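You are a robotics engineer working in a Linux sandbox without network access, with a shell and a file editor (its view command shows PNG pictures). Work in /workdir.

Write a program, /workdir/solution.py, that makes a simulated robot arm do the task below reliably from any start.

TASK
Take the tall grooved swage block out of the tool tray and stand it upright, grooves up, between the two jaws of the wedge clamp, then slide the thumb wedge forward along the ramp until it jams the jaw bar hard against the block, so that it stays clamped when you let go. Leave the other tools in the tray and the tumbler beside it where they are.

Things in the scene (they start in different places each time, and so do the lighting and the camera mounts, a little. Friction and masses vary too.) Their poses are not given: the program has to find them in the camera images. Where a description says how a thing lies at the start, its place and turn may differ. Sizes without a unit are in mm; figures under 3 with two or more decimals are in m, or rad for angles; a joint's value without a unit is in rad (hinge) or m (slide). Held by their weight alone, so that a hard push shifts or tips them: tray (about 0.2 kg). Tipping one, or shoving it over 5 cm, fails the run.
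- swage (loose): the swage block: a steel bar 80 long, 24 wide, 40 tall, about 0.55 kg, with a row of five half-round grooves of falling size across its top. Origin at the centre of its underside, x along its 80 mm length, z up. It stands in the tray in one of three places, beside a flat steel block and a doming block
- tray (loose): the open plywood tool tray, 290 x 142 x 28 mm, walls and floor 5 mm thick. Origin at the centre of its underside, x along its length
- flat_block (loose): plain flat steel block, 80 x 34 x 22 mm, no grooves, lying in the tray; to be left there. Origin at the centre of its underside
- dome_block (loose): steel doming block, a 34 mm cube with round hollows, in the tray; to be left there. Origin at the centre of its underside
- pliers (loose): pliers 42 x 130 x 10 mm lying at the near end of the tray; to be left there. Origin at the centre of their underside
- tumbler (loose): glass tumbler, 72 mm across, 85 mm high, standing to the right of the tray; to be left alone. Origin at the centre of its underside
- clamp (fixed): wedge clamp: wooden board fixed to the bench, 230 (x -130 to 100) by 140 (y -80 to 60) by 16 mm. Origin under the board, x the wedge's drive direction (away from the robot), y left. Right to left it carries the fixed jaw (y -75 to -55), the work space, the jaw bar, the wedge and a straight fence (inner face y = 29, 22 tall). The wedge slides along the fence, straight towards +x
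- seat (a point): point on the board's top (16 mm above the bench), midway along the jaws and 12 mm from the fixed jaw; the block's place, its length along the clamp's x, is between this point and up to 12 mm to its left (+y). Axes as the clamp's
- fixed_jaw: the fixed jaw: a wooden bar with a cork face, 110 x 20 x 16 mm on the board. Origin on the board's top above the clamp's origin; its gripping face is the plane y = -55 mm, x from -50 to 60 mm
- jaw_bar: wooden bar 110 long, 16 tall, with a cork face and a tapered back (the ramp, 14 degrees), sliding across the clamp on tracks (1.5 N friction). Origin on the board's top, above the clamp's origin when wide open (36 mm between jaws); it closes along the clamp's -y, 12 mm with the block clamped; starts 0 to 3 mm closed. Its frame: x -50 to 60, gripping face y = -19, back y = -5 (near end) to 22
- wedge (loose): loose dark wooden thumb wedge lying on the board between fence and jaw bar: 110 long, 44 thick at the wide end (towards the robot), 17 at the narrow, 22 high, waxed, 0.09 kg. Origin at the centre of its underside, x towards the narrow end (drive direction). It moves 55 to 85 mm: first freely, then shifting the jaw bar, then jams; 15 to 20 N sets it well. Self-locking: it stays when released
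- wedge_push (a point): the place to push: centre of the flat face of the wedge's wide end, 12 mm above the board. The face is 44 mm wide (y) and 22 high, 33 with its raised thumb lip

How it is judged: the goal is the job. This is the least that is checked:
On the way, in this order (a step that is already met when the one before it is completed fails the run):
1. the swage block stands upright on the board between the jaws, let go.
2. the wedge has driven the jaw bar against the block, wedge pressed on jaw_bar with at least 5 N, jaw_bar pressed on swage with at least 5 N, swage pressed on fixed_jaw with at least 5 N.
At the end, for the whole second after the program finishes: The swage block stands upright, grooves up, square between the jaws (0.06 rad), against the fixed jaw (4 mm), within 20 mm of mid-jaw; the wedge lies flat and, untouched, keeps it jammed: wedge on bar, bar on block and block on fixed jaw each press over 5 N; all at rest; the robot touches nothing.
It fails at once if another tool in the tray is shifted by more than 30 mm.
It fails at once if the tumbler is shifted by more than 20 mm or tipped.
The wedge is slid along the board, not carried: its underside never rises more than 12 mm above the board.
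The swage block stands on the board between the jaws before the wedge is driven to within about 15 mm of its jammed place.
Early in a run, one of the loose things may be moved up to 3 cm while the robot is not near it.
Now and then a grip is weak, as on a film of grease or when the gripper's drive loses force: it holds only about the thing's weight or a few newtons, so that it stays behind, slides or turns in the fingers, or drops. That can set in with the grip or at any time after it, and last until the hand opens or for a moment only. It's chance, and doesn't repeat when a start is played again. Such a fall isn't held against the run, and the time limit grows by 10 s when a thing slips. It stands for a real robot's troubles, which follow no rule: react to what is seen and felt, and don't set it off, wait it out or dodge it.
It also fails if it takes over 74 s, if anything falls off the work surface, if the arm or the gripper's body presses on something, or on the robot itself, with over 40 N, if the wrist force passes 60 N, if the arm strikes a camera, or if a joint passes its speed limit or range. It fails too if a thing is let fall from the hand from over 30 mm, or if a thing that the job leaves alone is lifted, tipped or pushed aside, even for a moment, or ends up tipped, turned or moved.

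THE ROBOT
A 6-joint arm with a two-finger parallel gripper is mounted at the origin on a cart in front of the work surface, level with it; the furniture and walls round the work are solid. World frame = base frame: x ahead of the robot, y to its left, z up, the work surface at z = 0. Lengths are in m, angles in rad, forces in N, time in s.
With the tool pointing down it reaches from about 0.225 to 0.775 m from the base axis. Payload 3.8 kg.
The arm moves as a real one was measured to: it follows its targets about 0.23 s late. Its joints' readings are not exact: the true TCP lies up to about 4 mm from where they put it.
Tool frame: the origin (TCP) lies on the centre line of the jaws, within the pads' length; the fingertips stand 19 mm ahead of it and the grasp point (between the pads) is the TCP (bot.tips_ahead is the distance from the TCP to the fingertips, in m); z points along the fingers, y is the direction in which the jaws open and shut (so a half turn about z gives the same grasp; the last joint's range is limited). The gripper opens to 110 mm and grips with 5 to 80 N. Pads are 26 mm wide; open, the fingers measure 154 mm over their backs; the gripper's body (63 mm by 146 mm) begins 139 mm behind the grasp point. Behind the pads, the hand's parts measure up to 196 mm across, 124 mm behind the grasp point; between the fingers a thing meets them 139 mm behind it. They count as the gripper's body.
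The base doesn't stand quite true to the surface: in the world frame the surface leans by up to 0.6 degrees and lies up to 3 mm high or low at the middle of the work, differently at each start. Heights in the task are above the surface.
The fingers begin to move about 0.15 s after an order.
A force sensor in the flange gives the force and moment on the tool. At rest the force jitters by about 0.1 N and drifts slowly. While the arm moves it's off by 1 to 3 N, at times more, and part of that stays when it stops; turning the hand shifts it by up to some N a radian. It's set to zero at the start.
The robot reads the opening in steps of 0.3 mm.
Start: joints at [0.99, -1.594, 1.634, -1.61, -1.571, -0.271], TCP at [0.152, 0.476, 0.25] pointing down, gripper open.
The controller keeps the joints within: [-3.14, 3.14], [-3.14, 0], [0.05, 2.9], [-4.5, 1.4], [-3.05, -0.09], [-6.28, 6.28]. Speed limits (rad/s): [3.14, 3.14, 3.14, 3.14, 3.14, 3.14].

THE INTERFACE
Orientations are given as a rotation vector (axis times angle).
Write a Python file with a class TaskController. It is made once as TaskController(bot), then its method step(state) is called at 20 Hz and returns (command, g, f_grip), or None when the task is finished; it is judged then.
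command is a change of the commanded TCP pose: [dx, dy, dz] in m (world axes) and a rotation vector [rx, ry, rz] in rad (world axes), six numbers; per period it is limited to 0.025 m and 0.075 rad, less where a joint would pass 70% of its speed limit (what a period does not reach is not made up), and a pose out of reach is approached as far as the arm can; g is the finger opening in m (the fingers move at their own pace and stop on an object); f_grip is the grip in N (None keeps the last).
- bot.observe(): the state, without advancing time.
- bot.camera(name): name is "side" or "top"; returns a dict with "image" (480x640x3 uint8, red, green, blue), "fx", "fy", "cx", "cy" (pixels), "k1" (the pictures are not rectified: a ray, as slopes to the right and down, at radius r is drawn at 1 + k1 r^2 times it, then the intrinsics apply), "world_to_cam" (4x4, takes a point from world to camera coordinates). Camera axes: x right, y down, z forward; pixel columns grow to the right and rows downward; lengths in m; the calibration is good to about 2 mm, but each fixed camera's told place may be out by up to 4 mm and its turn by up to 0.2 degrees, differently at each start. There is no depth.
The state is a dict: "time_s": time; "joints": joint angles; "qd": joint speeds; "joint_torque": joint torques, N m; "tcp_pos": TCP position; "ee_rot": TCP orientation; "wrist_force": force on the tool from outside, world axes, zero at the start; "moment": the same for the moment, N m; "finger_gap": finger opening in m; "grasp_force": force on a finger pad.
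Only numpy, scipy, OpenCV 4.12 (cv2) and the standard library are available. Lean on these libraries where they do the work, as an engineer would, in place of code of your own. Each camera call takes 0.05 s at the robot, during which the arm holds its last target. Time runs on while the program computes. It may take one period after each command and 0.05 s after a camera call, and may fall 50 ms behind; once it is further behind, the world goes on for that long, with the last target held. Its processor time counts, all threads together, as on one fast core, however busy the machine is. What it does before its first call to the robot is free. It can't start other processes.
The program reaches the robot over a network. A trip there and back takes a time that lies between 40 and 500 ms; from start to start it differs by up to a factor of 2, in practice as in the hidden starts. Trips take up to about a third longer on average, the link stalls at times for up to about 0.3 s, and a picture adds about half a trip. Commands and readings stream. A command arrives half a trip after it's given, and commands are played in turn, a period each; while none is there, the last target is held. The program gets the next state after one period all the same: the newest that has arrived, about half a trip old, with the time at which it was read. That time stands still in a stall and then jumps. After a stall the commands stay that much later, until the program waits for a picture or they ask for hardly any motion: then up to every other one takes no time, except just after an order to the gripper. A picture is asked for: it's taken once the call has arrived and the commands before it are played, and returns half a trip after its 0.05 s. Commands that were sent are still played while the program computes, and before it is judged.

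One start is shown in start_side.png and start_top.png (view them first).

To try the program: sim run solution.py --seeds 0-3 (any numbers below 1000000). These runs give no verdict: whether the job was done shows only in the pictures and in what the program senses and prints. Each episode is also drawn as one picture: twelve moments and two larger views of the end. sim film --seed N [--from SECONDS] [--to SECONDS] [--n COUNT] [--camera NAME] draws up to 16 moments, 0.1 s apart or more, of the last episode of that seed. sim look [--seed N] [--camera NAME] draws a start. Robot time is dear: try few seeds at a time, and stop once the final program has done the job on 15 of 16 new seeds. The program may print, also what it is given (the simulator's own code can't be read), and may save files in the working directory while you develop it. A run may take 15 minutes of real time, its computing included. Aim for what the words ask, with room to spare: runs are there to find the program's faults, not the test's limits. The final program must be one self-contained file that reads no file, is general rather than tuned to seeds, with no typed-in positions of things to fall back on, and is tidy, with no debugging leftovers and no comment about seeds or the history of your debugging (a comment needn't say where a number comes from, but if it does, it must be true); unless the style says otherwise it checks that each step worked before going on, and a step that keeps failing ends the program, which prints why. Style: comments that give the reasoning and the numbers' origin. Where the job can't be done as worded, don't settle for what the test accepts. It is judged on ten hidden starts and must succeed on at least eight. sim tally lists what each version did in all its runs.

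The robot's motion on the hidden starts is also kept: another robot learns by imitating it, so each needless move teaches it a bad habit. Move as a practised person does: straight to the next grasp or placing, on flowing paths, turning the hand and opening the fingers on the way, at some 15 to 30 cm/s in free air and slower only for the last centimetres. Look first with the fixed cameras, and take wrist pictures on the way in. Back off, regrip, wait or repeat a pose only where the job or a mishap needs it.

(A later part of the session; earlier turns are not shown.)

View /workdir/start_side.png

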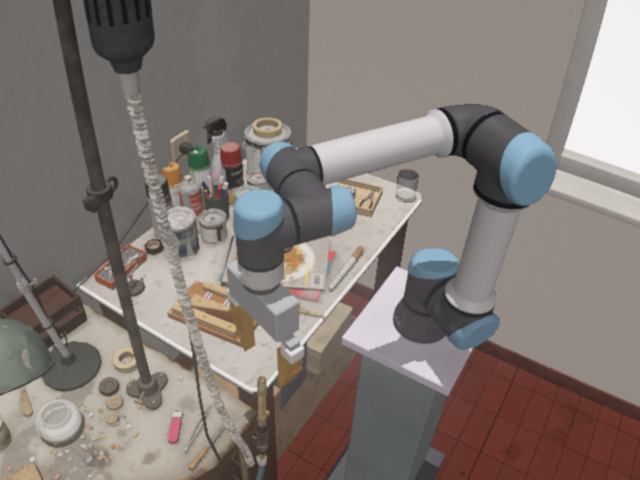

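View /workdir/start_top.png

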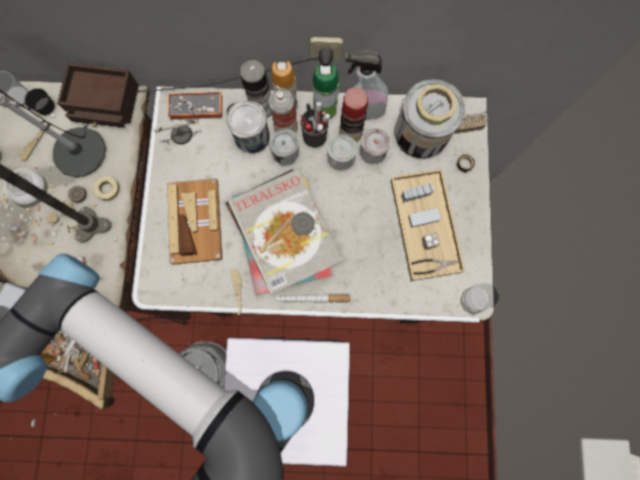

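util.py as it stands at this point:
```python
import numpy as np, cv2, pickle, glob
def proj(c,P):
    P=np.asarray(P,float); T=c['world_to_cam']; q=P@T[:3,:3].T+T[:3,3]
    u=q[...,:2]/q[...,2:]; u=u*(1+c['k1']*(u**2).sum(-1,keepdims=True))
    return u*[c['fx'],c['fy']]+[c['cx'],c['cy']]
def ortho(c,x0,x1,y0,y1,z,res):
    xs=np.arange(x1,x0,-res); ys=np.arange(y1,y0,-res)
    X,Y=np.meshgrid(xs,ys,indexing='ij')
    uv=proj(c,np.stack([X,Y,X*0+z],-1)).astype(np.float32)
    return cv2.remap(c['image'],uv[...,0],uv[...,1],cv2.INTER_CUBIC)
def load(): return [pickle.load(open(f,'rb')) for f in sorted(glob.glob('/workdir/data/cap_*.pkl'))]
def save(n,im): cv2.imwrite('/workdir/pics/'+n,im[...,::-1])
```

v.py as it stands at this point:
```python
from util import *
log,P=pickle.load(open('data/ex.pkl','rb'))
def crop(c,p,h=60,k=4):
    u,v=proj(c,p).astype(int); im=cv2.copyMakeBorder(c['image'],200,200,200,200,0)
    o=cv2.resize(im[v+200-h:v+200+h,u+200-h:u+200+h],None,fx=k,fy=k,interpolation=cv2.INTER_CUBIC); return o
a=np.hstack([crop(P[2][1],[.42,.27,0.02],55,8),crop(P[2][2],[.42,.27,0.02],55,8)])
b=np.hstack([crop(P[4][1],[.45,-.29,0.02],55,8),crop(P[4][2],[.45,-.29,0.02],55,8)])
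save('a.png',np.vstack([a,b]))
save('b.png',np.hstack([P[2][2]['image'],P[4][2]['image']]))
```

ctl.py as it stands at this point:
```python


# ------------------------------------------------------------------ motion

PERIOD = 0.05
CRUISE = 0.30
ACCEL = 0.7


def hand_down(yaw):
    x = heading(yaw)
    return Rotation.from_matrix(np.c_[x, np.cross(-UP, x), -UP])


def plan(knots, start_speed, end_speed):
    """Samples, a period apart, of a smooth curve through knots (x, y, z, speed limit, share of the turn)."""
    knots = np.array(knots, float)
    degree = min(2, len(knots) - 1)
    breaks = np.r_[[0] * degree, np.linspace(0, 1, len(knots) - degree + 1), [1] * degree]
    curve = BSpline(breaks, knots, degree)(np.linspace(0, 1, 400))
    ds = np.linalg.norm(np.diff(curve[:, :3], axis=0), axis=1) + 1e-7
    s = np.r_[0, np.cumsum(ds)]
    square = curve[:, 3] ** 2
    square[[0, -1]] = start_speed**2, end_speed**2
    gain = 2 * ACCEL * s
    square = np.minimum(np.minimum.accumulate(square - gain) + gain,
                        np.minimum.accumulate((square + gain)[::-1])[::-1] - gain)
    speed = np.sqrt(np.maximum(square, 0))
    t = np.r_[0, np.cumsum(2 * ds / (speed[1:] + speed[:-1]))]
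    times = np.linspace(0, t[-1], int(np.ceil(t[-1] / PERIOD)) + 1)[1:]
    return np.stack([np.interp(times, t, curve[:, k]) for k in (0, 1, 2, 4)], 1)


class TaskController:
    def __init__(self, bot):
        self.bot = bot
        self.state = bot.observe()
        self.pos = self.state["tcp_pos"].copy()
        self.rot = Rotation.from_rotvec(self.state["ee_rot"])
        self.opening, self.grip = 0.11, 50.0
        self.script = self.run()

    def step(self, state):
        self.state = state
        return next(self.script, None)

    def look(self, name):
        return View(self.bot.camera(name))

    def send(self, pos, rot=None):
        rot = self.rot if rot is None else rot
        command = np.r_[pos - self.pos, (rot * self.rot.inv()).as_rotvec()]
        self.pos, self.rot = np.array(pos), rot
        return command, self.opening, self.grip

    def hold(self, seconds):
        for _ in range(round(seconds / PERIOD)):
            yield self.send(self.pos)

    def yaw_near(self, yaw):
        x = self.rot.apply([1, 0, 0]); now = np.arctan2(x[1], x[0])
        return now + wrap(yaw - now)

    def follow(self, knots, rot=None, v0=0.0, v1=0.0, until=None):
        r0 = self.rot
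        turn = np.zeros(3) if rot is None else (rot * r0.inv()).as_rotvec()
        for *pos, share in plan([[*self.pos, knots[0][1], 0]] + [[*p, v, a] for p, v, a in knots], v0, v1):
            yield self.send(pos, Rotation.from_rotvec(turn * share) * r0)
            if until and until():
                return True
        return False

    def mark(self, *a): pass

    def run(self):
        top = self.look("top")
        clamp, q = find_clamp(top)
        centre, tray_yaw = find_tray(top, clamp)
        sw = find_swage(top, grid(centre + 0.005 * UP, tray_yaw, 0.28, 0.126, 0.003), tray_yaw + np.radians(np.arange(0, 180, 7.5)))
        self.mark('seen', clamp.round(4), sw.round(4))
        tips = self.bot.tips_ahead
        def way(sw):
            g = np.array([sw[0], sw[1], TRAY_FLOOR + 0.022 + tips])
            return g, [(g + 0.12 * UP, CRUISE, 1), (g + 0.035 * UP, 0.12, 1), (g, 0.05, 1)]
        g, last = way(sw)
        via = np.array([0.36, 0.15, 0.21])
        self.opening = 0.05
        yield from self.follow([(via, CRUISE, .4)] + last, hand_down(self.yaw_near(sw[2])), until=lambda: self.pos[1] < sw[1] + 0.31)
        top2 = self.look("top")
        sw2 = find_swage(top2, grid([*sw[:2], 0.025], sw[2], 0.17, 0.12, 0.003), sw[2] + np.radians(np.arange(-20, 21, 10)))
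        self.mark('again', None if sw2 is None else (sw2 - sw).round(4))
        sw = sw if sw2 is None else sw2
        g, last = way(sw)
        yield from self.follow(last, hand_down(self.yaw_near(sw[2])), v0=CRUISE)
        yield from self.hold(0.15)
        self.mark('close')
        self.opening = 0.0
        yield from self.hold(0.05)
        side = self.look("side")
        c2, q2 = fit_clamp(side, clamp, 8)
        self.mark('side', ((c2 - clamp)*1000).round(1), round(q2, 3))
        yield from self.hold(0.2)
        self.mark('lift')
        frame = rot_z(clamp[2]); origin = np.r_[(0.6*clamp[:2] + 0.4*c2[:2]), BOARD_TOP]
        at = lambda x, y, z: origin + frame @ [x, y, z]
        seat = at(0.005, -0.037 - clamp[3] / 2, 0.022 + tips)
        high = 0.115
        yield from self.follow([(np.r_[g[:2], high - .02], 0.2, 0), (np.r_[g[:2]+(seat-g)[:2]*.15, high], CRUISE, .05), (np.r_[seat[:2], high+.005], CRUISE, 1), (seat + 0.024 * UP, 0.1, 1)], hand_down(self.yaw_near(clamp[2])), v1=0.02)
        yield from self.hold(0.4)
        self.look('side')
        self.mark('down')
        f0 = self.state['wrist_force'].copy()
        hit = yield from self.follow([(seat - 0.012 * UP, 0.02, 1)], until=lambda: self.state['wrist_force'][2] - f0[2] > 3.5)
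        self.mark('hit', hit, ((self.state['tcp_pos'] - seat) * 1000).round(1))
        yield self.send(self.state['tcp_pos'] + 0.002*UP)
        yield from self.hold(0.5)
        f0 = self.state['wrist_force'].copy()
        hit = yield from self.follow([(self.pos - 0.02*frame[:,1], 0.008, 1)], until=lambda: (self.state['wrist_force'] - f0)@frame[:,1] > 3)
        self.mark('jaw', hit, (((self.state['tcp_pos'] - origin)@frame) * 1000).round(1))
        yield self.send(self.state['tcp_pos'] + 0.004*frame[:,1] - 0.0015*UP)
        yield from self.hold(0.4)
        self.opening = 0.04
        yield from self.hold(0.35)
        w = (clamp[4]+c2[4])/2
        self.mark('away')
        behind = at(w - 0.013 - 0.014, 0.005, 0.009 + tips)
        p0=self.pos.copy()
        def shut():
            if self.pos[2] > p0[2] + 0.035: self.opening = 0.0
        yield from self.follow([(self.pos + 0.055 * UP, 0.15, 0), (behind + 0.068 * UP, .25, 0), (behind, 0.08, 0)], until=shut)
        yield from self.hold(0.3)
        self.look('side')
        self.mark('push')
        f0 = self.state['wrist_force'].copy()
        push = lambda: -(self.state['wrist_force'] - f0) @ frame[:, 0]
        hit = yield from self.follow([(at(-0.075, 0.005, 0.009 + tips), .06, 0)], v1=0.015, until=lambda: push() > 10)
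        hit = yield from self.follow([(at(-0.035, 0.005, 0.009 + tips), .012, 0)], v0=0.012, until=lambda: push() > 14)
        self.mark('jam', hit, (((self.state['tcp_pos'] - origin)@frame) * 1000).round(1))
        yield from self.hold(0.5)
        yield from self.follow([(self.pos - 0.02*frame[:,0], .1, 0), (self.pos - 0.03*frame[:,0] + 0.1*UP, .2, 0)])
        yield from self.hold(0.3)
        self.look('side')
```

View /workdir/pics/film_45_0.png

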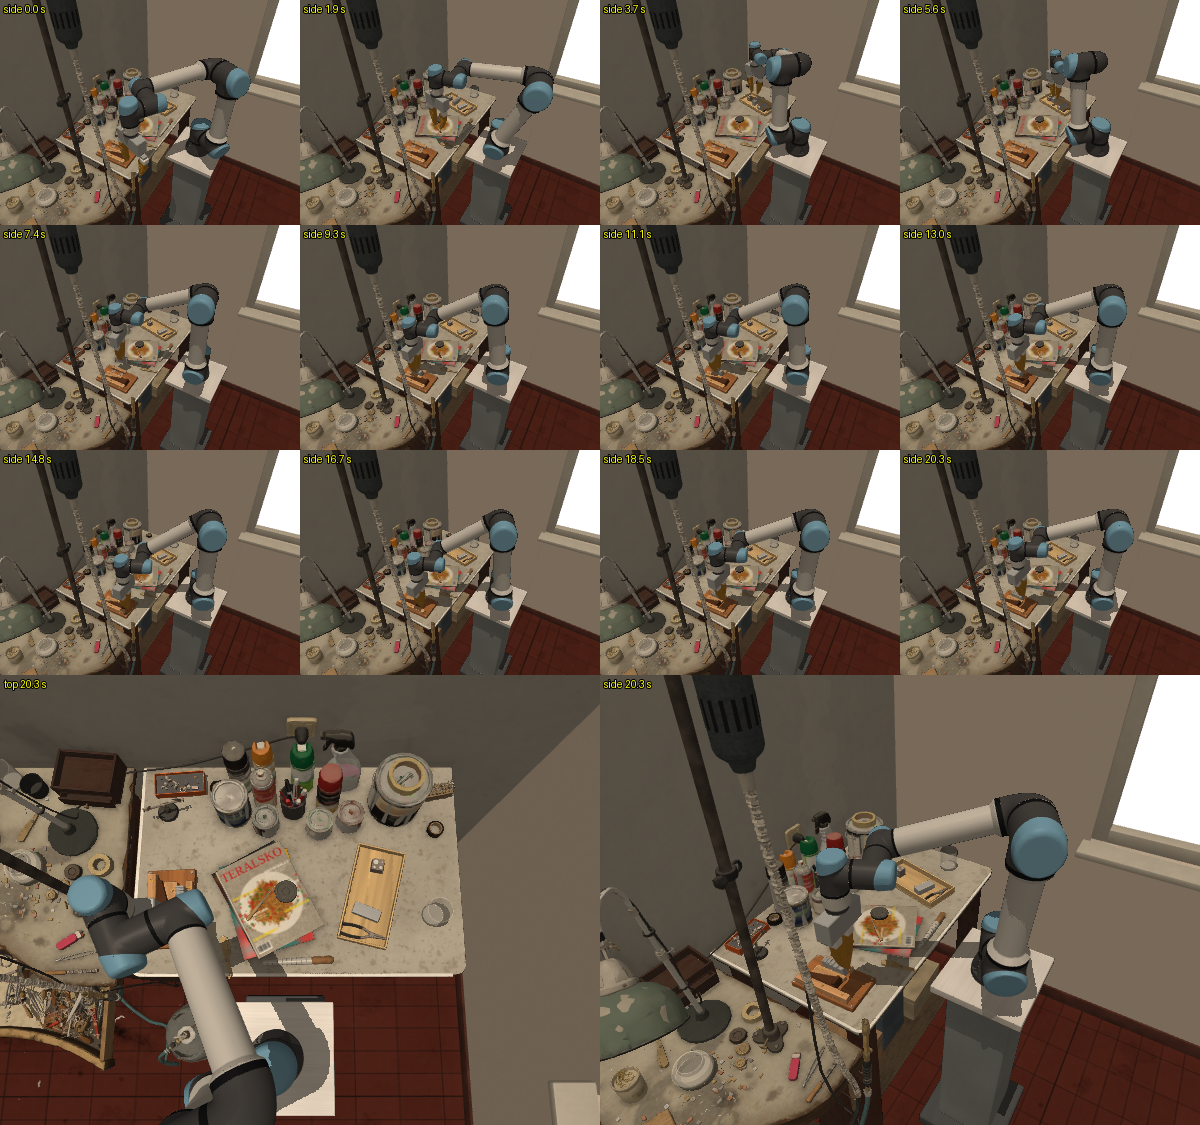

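```bash
cd /workdir; cat > v.py <<'E'
from util import *
import sys
def crop(c,p,h=40,k=7):
    u,v=proj(c,p).astype(int); im=cv2.copyMakeBorder(c['image'],200,200,200,200,0)
    o=cv2.resize(im[v+200-h:v+200+h,u+200-h:u+200+h],None,fx=k,fy=k,interpolation=cv2.INTER_CUBIC); return o
rows=[]
for f in sys.argv[1:]:
    log,pics,marks=pickle.load(open(f,'rb'))
    at=pics[3][2]['tcp_pos']-[0,0,.02]
    rows.append(np.hstack([crop(p[1],at) for p in pics[3:6]]))
save('a.png',np.vstack(rows))
E
python3 v.py data/run_*
```

View /workdir/pics/a.png

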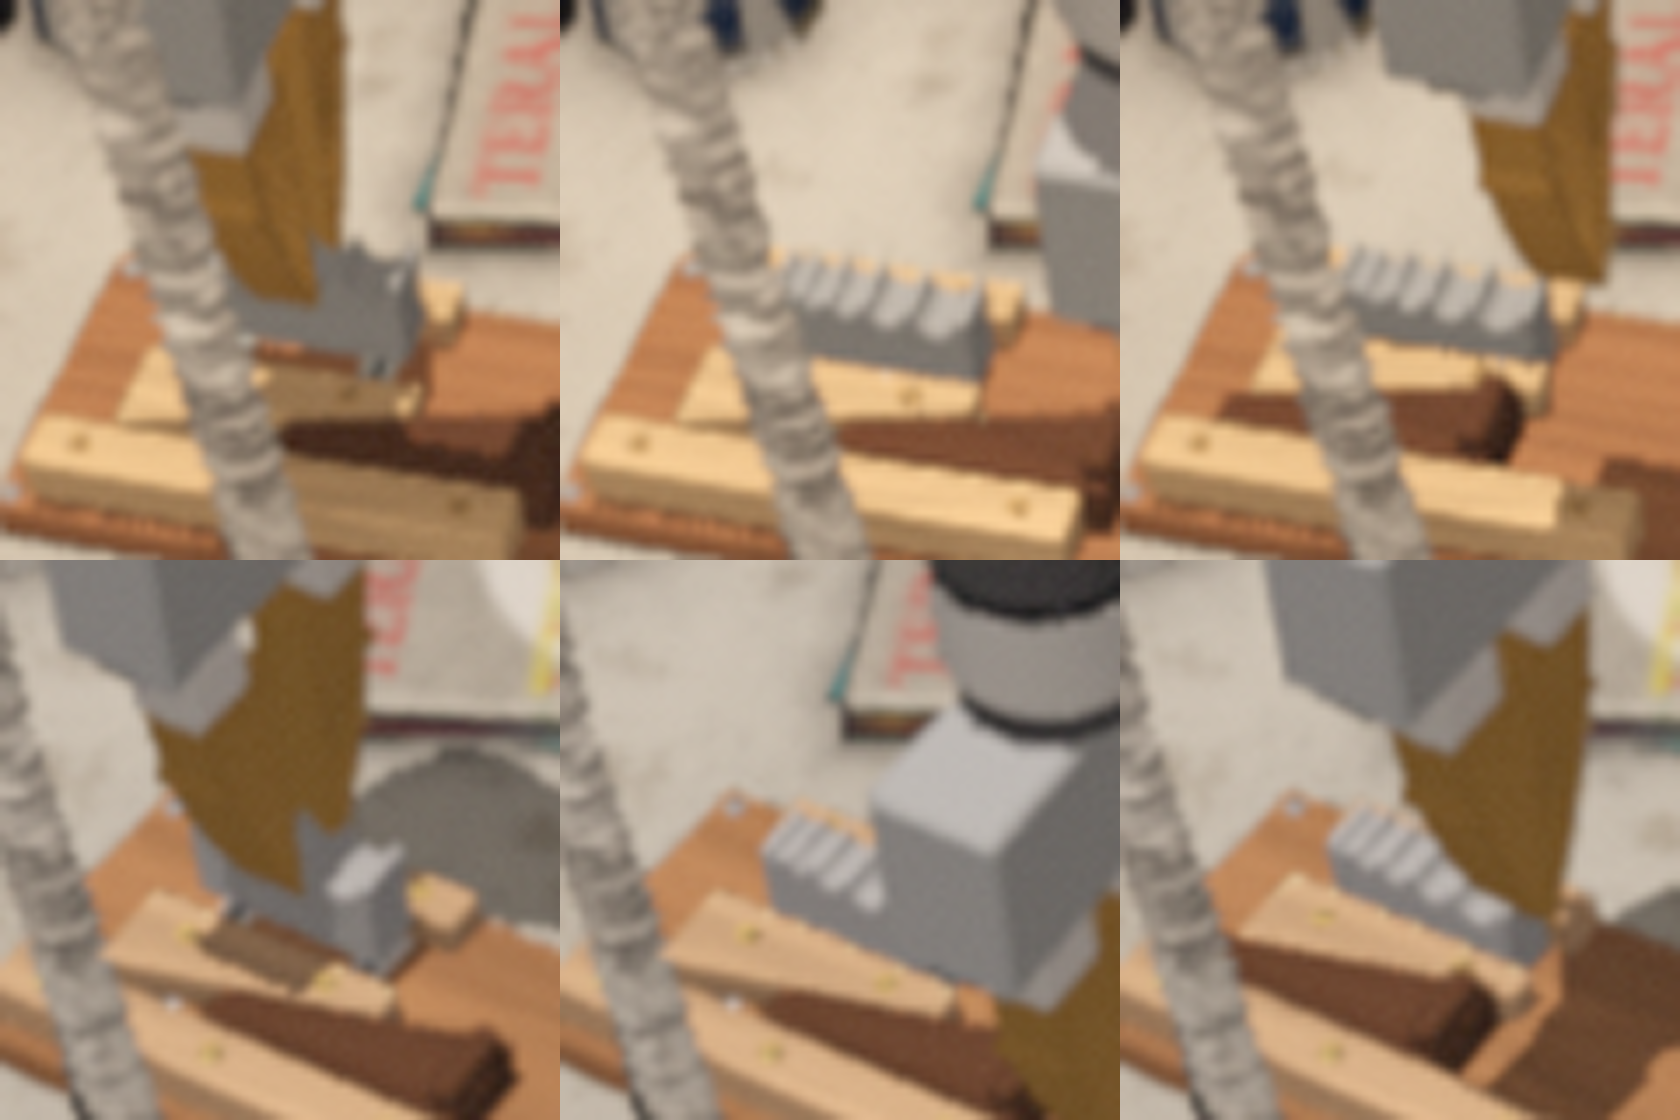

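```bash
cd /workdir; python3 - <<'E'
s=open('ctl.py').read()
i=s.index("        yield from self.hold(0.2)\n        self.mark('lift')")
s=s[:i].replace("0.11, 50.0","0.11, 25.0")+'''        yield from self.hold(0.1)
        self.mark('lift', self.state['finger_gap'])
        frame = rot_z(clamp[2]); origin = np.r_[(0.6*clamp[:2] + 0.4*c2[:2]), BOARD_TOP]
        at = lambda x, y, z: origin + frame @ [x, y, z]
        seat = at(0.005, -0.037 - clamp[3] / 2, 0.022 + tips)
        high = 0.115
        lost = lambda: self.state['finger_gap'] < 0.015
        r = yield from self.follow([(np.r_[g[:2], high - .03], 0.12, 0), (np.r_[g[:2], high], .25, 0), (np.r_[(g+seat)[:2]/2, high], .28, .25), (np.r_[seat[:2], high+.005], .25, 1), (seat + 0.035 * UP, 0.08, 1)], hand_down(self.yaw_near(clamp[2])), until=lost)
        if r or lost():
            self.mark('LOST', self.state['tcp_pos'])
            yield from self.hold(0.6); self.look('side')
            yield from self.follow([(np.array([.25,.35,.2]),.3,0)])
            yield from self.hold(0.4); self.look('top'); self.look('side')
            return
        yield from self.hold(0.25)
        self.look('side'); self.look('top')
        self.mark('down')
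        yield from self.follow([(seat + 0.024 * UP, 0.05, 1)],v1=.01)
        f0 = self.state['wrist_force'].copy()
        hit = yield from self.follow([(seat - 0.012 * UP, 0.01, 1)], v0=.01, until=lambda: self.state['wrist_force'][2] - f0[2] > 3.5)
        self.mark('hit', hit, ((self.state['tcp_pos'] - seat) * 1000).round(1), self.state['finger_gap'])
        early = self.state['tcp_pos'][2]-seat[2] > .01
        yield self.send(self.state['tcp_pos'] + 0.002*UP)
        yield from self.hold(0.4)
        if early or lost():
            self.mark('EARLY'); self.look('side'); return
        f0 = self.state['wrist_force'].copy()
        hit = yield from self.follow([(self.pos - 0.02*frame[:,1], 0.01, 1)], until=lambda: (self.state['wrist_force'] - f0)@frame[:,1] > 2)
        self.mark('jaw', hit, (((self.state['tcp_pos'] - origin)@frame) * 1000).round(1))
        yield self.send(self.state['tcp_pos'] + 0.004*frame[:,1] - 0.0015*UP)
        yield from self.hold(0.2)
        self.opening = 0.04
        yield from self.hold(0.3)
        w = (clamp[4]+c2[4])/2
        self.mark('away')
        h=0.009+tips
        behind = at(w - 0.013 - 0.018, 0.005, h)
        p0=self.pos.copy()
        def shut():
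            if self.pos[2] > p0[2] + 0.035: self.opening = 0.0
        yield from self.follow([(self.pos + 0.055 * UP, 0.15, 0), (behind + 0.068 * UP, .25, 0), (behind+.02*UP, .1, 0), (behind, 0.08, 0), (behind+.014*frame[:,0], .06,0), (at(-0.068, 0.005, h),.06,0)], v1=.01, until=shut)
        self.mark('push')
        if PROBE:
            yield from self.hold(0.4)
            f0 = self.state['wrist_force'].copy(); p0=self.pos.copy()
            hit = yield from self.follow([(self.pos + 0.025*frame[:,1]-.002*frame[:,0], 0.012, 1)], until=lambda: (self.state['wrist_force'] - f0)@frame[:,1] < -2)
            self.mark('fence', hit, (((self.state['tcp_pos'] - origin)@frame) * 1000).round(1))
            yield from self.follow([(p0,.1,0)])
            yield from self.hold(0.4)
        f0 = self.log[-30][0]['wrist_force'].copy()
        push = lambda: -(self.state['wrist_force'] - f0) @ frame[:, 0]
        hit = yield from self.follow([(at(-0.035, 0.005, h), .01, 0)], v0=0.01, until=lambda: push() > 7)
        self.mark('jam', hit, (((self.state['tcp_pos'] - origin)@frame) * 1000).round(1))
        yield self.send(self.pos + frame[:,0]*((self.state['tcp_pos']-self.pos)@frame[:,0]+0.002))
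        yield from self.hold(0.4)
        self.mark('set',push())
        yield from self.follow([(self.pos - 0.015*frame[:,0], .08, 0), (self.pos - 0.03*frame[:,0], .15, 0), (self.pos - 0.04*frame[:,0] + 0.1*UP, .2, 0)])
        yield from self.hold(0.3)
        self.look('side')
PROBE=False
'''
open('ctl.py','w').write(s)
E
cat vision.py ctl.py hook.py > dev.py; sed 's/^PROBE=False/PROBE=True/' dev.py > dev2.py; sim run dev2.py --seeds 2-3 | grep -v drawn;  sim run dev.py --seeds 4-11 | grep -v drawn
```

```text
seed 2: ran (23.17 s, 0.34 s of it while the program computed)
  peaks (forces smoothed over 0.04 s; joint_speed as a share of its limit): {'wrist_N': 29.94, 'joint_speed': 0.44}
  printed:
    0.00 seen [ 0.4351  0.3024  0.0786  0.0017 -0.1079  0.0008] [ 0.5103 -0.3066  1.3595]
    2.36 again [ 0.0002 -0.0002 -0.0044]
    4.59 close
    4.64 side [ 1.2  7.  -2.9 -2.  -0.3  0.1] 0.968
    4.99 lift 0.021924
    8.24 down
    11.10 hit True [-0.3 -0.1  4.6] 0.021924
    12.75 jaw True [  4.2 -46.9  47.2]
    13.30 away
    16.00 push
    17.75 fence True [-68.9  15.8  28. ]
    19.86 jam True [-59.7   5.2  27.7]
    20.30 set 18.0150905260533
    /workdir/data/run_14315232922.pkl
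seed 3: ran (23.82 s, 0.36 s of it while the program computed)
  peaks (forces smoothed over 0.04 s; joint_speed as a share of its limit): {'wrist_N': 20.39, 'joint_speed': 0.34}
  printed:
    0.00 seen [ 5.192e-01  3.061e-01  2.273e-01 -5.000e-04 -1.180e-01 -1.100e-03] [ 0.369  -0.2661  1.0324]
    2.17 again [-0.     -0.0001  0.0009]
    4.38 close
    4.42 side [  2.3   0.5 -10.2   0.2   1.8   1.7] 0.959
    4.80 lift 0.021924
    8.00 down
    10.96 hit True [-0.2 -0.1  3.3] 0.021924
    12.21 jaw True [  4.3 -41.1  45.7]
    12.76 away
    15.61 push
    17.96 fence True [-69.5  23.8  28. ]
    20.45 jam True [-54.9   5.1  27.9]
    20.91 set 16.434083505804672
    /workdir/data/run_14312972971.pkl
2 run
seed 4: ran (22.15 s, 0.35 s of it while the program computed)
  peaks (forces smoothed over 0.04 s; joint_speed as a share of its limit): {'wrist_N': 25.21, 'joint_speed': 0.33}
  printed:
    0.00 seen [ 0.4991  0.3268  0.0669  0.0014 -0.1192 -0.001 ] [ 0.3297 -0.3401  1.7087]
    2.46 again [ 0.0001 -0.      0.0022]
    4.63 close
    4.67 side [ 2.7  2.6  6.1 -1.1  1.7  1.6] 0.943
    5.15 lift 0.022185
    8.71 down
    11.75 hit True [-0.3 -0.1  3.1] 0.021663
    13.16 jaw True [  4.2 -43.9  45.5]
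    13.70 away
    16.61 push
    18.76 jam True [-51.7   5.2  27.6]
    19.21 set 16.28833221460429
    /workdir/data/run_14345752086.pkl
seed 5: ran (20.81 s, 0.36 s of it while the program computed)
  peaks (forces smoothed over 0.04 s; joint_speed as a share of its limit): {'wrist_N': 26.62, 'joint_speed': 0.31}
  printed:
    0.00 seen [ 4.752e-01  3.039e-01  1.331e-01 -2.000e-04 -1.186e-01 -8.000e-04] [ 0.4606 -0.3327  0.8098]
    2.41 again [0.     0.0001 0.001 ]
    4.65 close
    4.70 side [2.3 0.4 2.1 0.1 1.6 1.4] 0.968
    5.06 lift 0.021924
    8.41 down
    11.00 hit True [-0.1 -0.1  6.3] 0.021924
    12.35 jaw True [  4.5 -43.   48.8]
    12.90 away
    15.80 push
    17.49 jam True [-55.7   5.   27.8]
    17.95 set 17.0102489959373
    /workdir/data/run_14340992438.pkl
seed 6: ran (21.02 s, 0.39 s of it while the program computed)
  peaks (forces smoothed over 0.04 s; joint_speed as a share of its limit): {'wrist_N': 25.75, 'joint_speed': 0.33}
  printed:
    0.00 seen [ 0.4133  0.3269  0.1641  0.0027 -0.1128 -0.0006] [ 0.3869 -0.2888  0.7959]
    2.28 again [ 0.0001  0.0001 -0.0047]
    4.63 close
    4.68 side [ 3.4 -0.7 -1.9 -0.7  1.6  1.7] 0.972
    5.08 lift 0.021924
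    8.33 down
    11.42 hit True [-0.2 -0.1  1.2] 0.021924
    12.82 jaw True [  4.3 -43.5  43.7]
    13.36 away
    16.12 push
    17.72 jam True [-56.8   4.9  27.7]
    18.17 set 16.699602188757513
    /workdir/data/run_14343764069.pkl
seed 7: ran (10.57 s, 0.37 s of it while the program computed)
  peaks (forces smoothed over 0.04 s; joint_speed as a share of its limit): {'wrist_N': 7.06, 'joint_speed': 0.28}
  printed:
    0.00 seen [ 4.405e-01  2.982e-01  1.211e-01  3.000e-04 -1.066e-01 -6.000e-04] [ 0.477 -0.234  1.438]
    2.12 again [ 0.      0.0001 -0.0012]
    4.37 close
    4.41 side [ 1.5 -2.3 -3.9 -0.2  2.   1.5] 0.973
    4.80 lift 0.021924
    5.30 LOST [ 0.47705232 -0.2339539   0.06432558]
    /workdir/data/run_14339638211.pkl
seed 8: ran (21.9 s, 0.33 s of it while the program computed)
  peaks (forces smoothed over 0.04 s; joint_speed as a share of its limit): {'wrist_N': 32.24, 'joint_speed': 0.39}
  printed:
    0.00 seen [ 0.459   0.301   0.2811  0.0024 -0.1183 -0.0016] [ 0.4475 -0.3261  1.3285]
    2.47 again [0.0002 0.0006 0.0015]
    4.88 close
    4.92 side [ 0.7 -5.5  5.3 -1.   1.5  2.5] 0.965
    5.29 lift 0.021924
    8.58 down
    12.07 hit True [-0.3 -0.1  0.1] 0.021924
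    13.12 jaw True [  4.3 -40.8  42.7]
    13.68 away
    16.57 push
    18.52 jam True [-53.8   5.1  27.7]
    18.98 set 20.910781191578078
    /workdir/data/run_14366427953.pkl
seed 9: ran (20.84 s, 0.29 s of it while the program computed)
  peaks (forces smoothed over 0.04 s; joint_speed as a share of its limit): {'wrist_N': 18.31, 'joint_speed': 0.39}
  printed:
    0.00 seen [ 0.5418  0.286   0.2836  0.002  -0.1093 -0.0008] [ 0.4855 -0.2706  1.3089]
    2.22 again [ 0.0001 -0.      0.0003]
    4.52 close
    4.57 side [-4.4 -3.2 15.4 -4.2  3.1 -2.3] 0.575
    4.94 lift 0.021924
    7.99 down
    11.53 hit True [-0.2 -0.  -1.9] 0.021924
    12.78 jaw True [  4.4 -42.5  40.6]
    13.32 away
    16.02 push
    17.48 jam True [-57.2   5.   27.8]
    17.93 set 16.4156780830064
    /workdir/data/run_14367123920.pkl
seed 10: ran (22.25 s, 0.34 s of it while the program computed)
  peaks (forces smoothed over 0.04 s; joint_speed as a share of its limit): {'wrist_N': 23.54, 'joint_speed': 0.35}
  printed:
    0.00 seen [ 0.5291  0.3028  0.0949  0.0011 -0.1254 -0.0013] [ 0.4057 -0.348   1.0601]
    2.48 again [-0.0001 -0.0001 -0.0083]
    4.77 close
    4.81 side [-1.7  4.5  2.1 -1.2  3.1  1.9] 0.947
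    5.19 lift 0.021924
    8.65 down
    11.73 hit True [-0.2 -0.1  2. ] 0.021924
    13.68 jaw True [  4.4 -48.   44.5]
    14.24 away
    17.23 push
    18.88 jam True [-55.8   5.   27.7]
    19.33 set 15.597024949365368
    /workdir/data/run_14367210050.pkl
seed 11: ran (10.6 s, 0.36 s of it while the program computed)
  peaks (forces smoothed over 0.04 s; joint_speed as a share of its limit): {'wrist_N': 9.75, 'joint_speed': 0.33}
  printed:
    0.00 seen [ 4.560e-01  2.994e-01  6.750e-02  4.000e-04 -1.080e-01  1.100e-03] [ 0.4876 -0.2151  1.9309]
    2.04 again [0.     0.     0.0001]
    4.35 close
    4.40 side [ 8.1  9.1 -3.7  0.4 -3.5 -3.9] 0.923
    4.80 lift 0.021924
    5.29 LOST [ 0.48761627 -0.21499049  0.06160705]
    /workdir/data/run_14364809024.pkl
8 run
```

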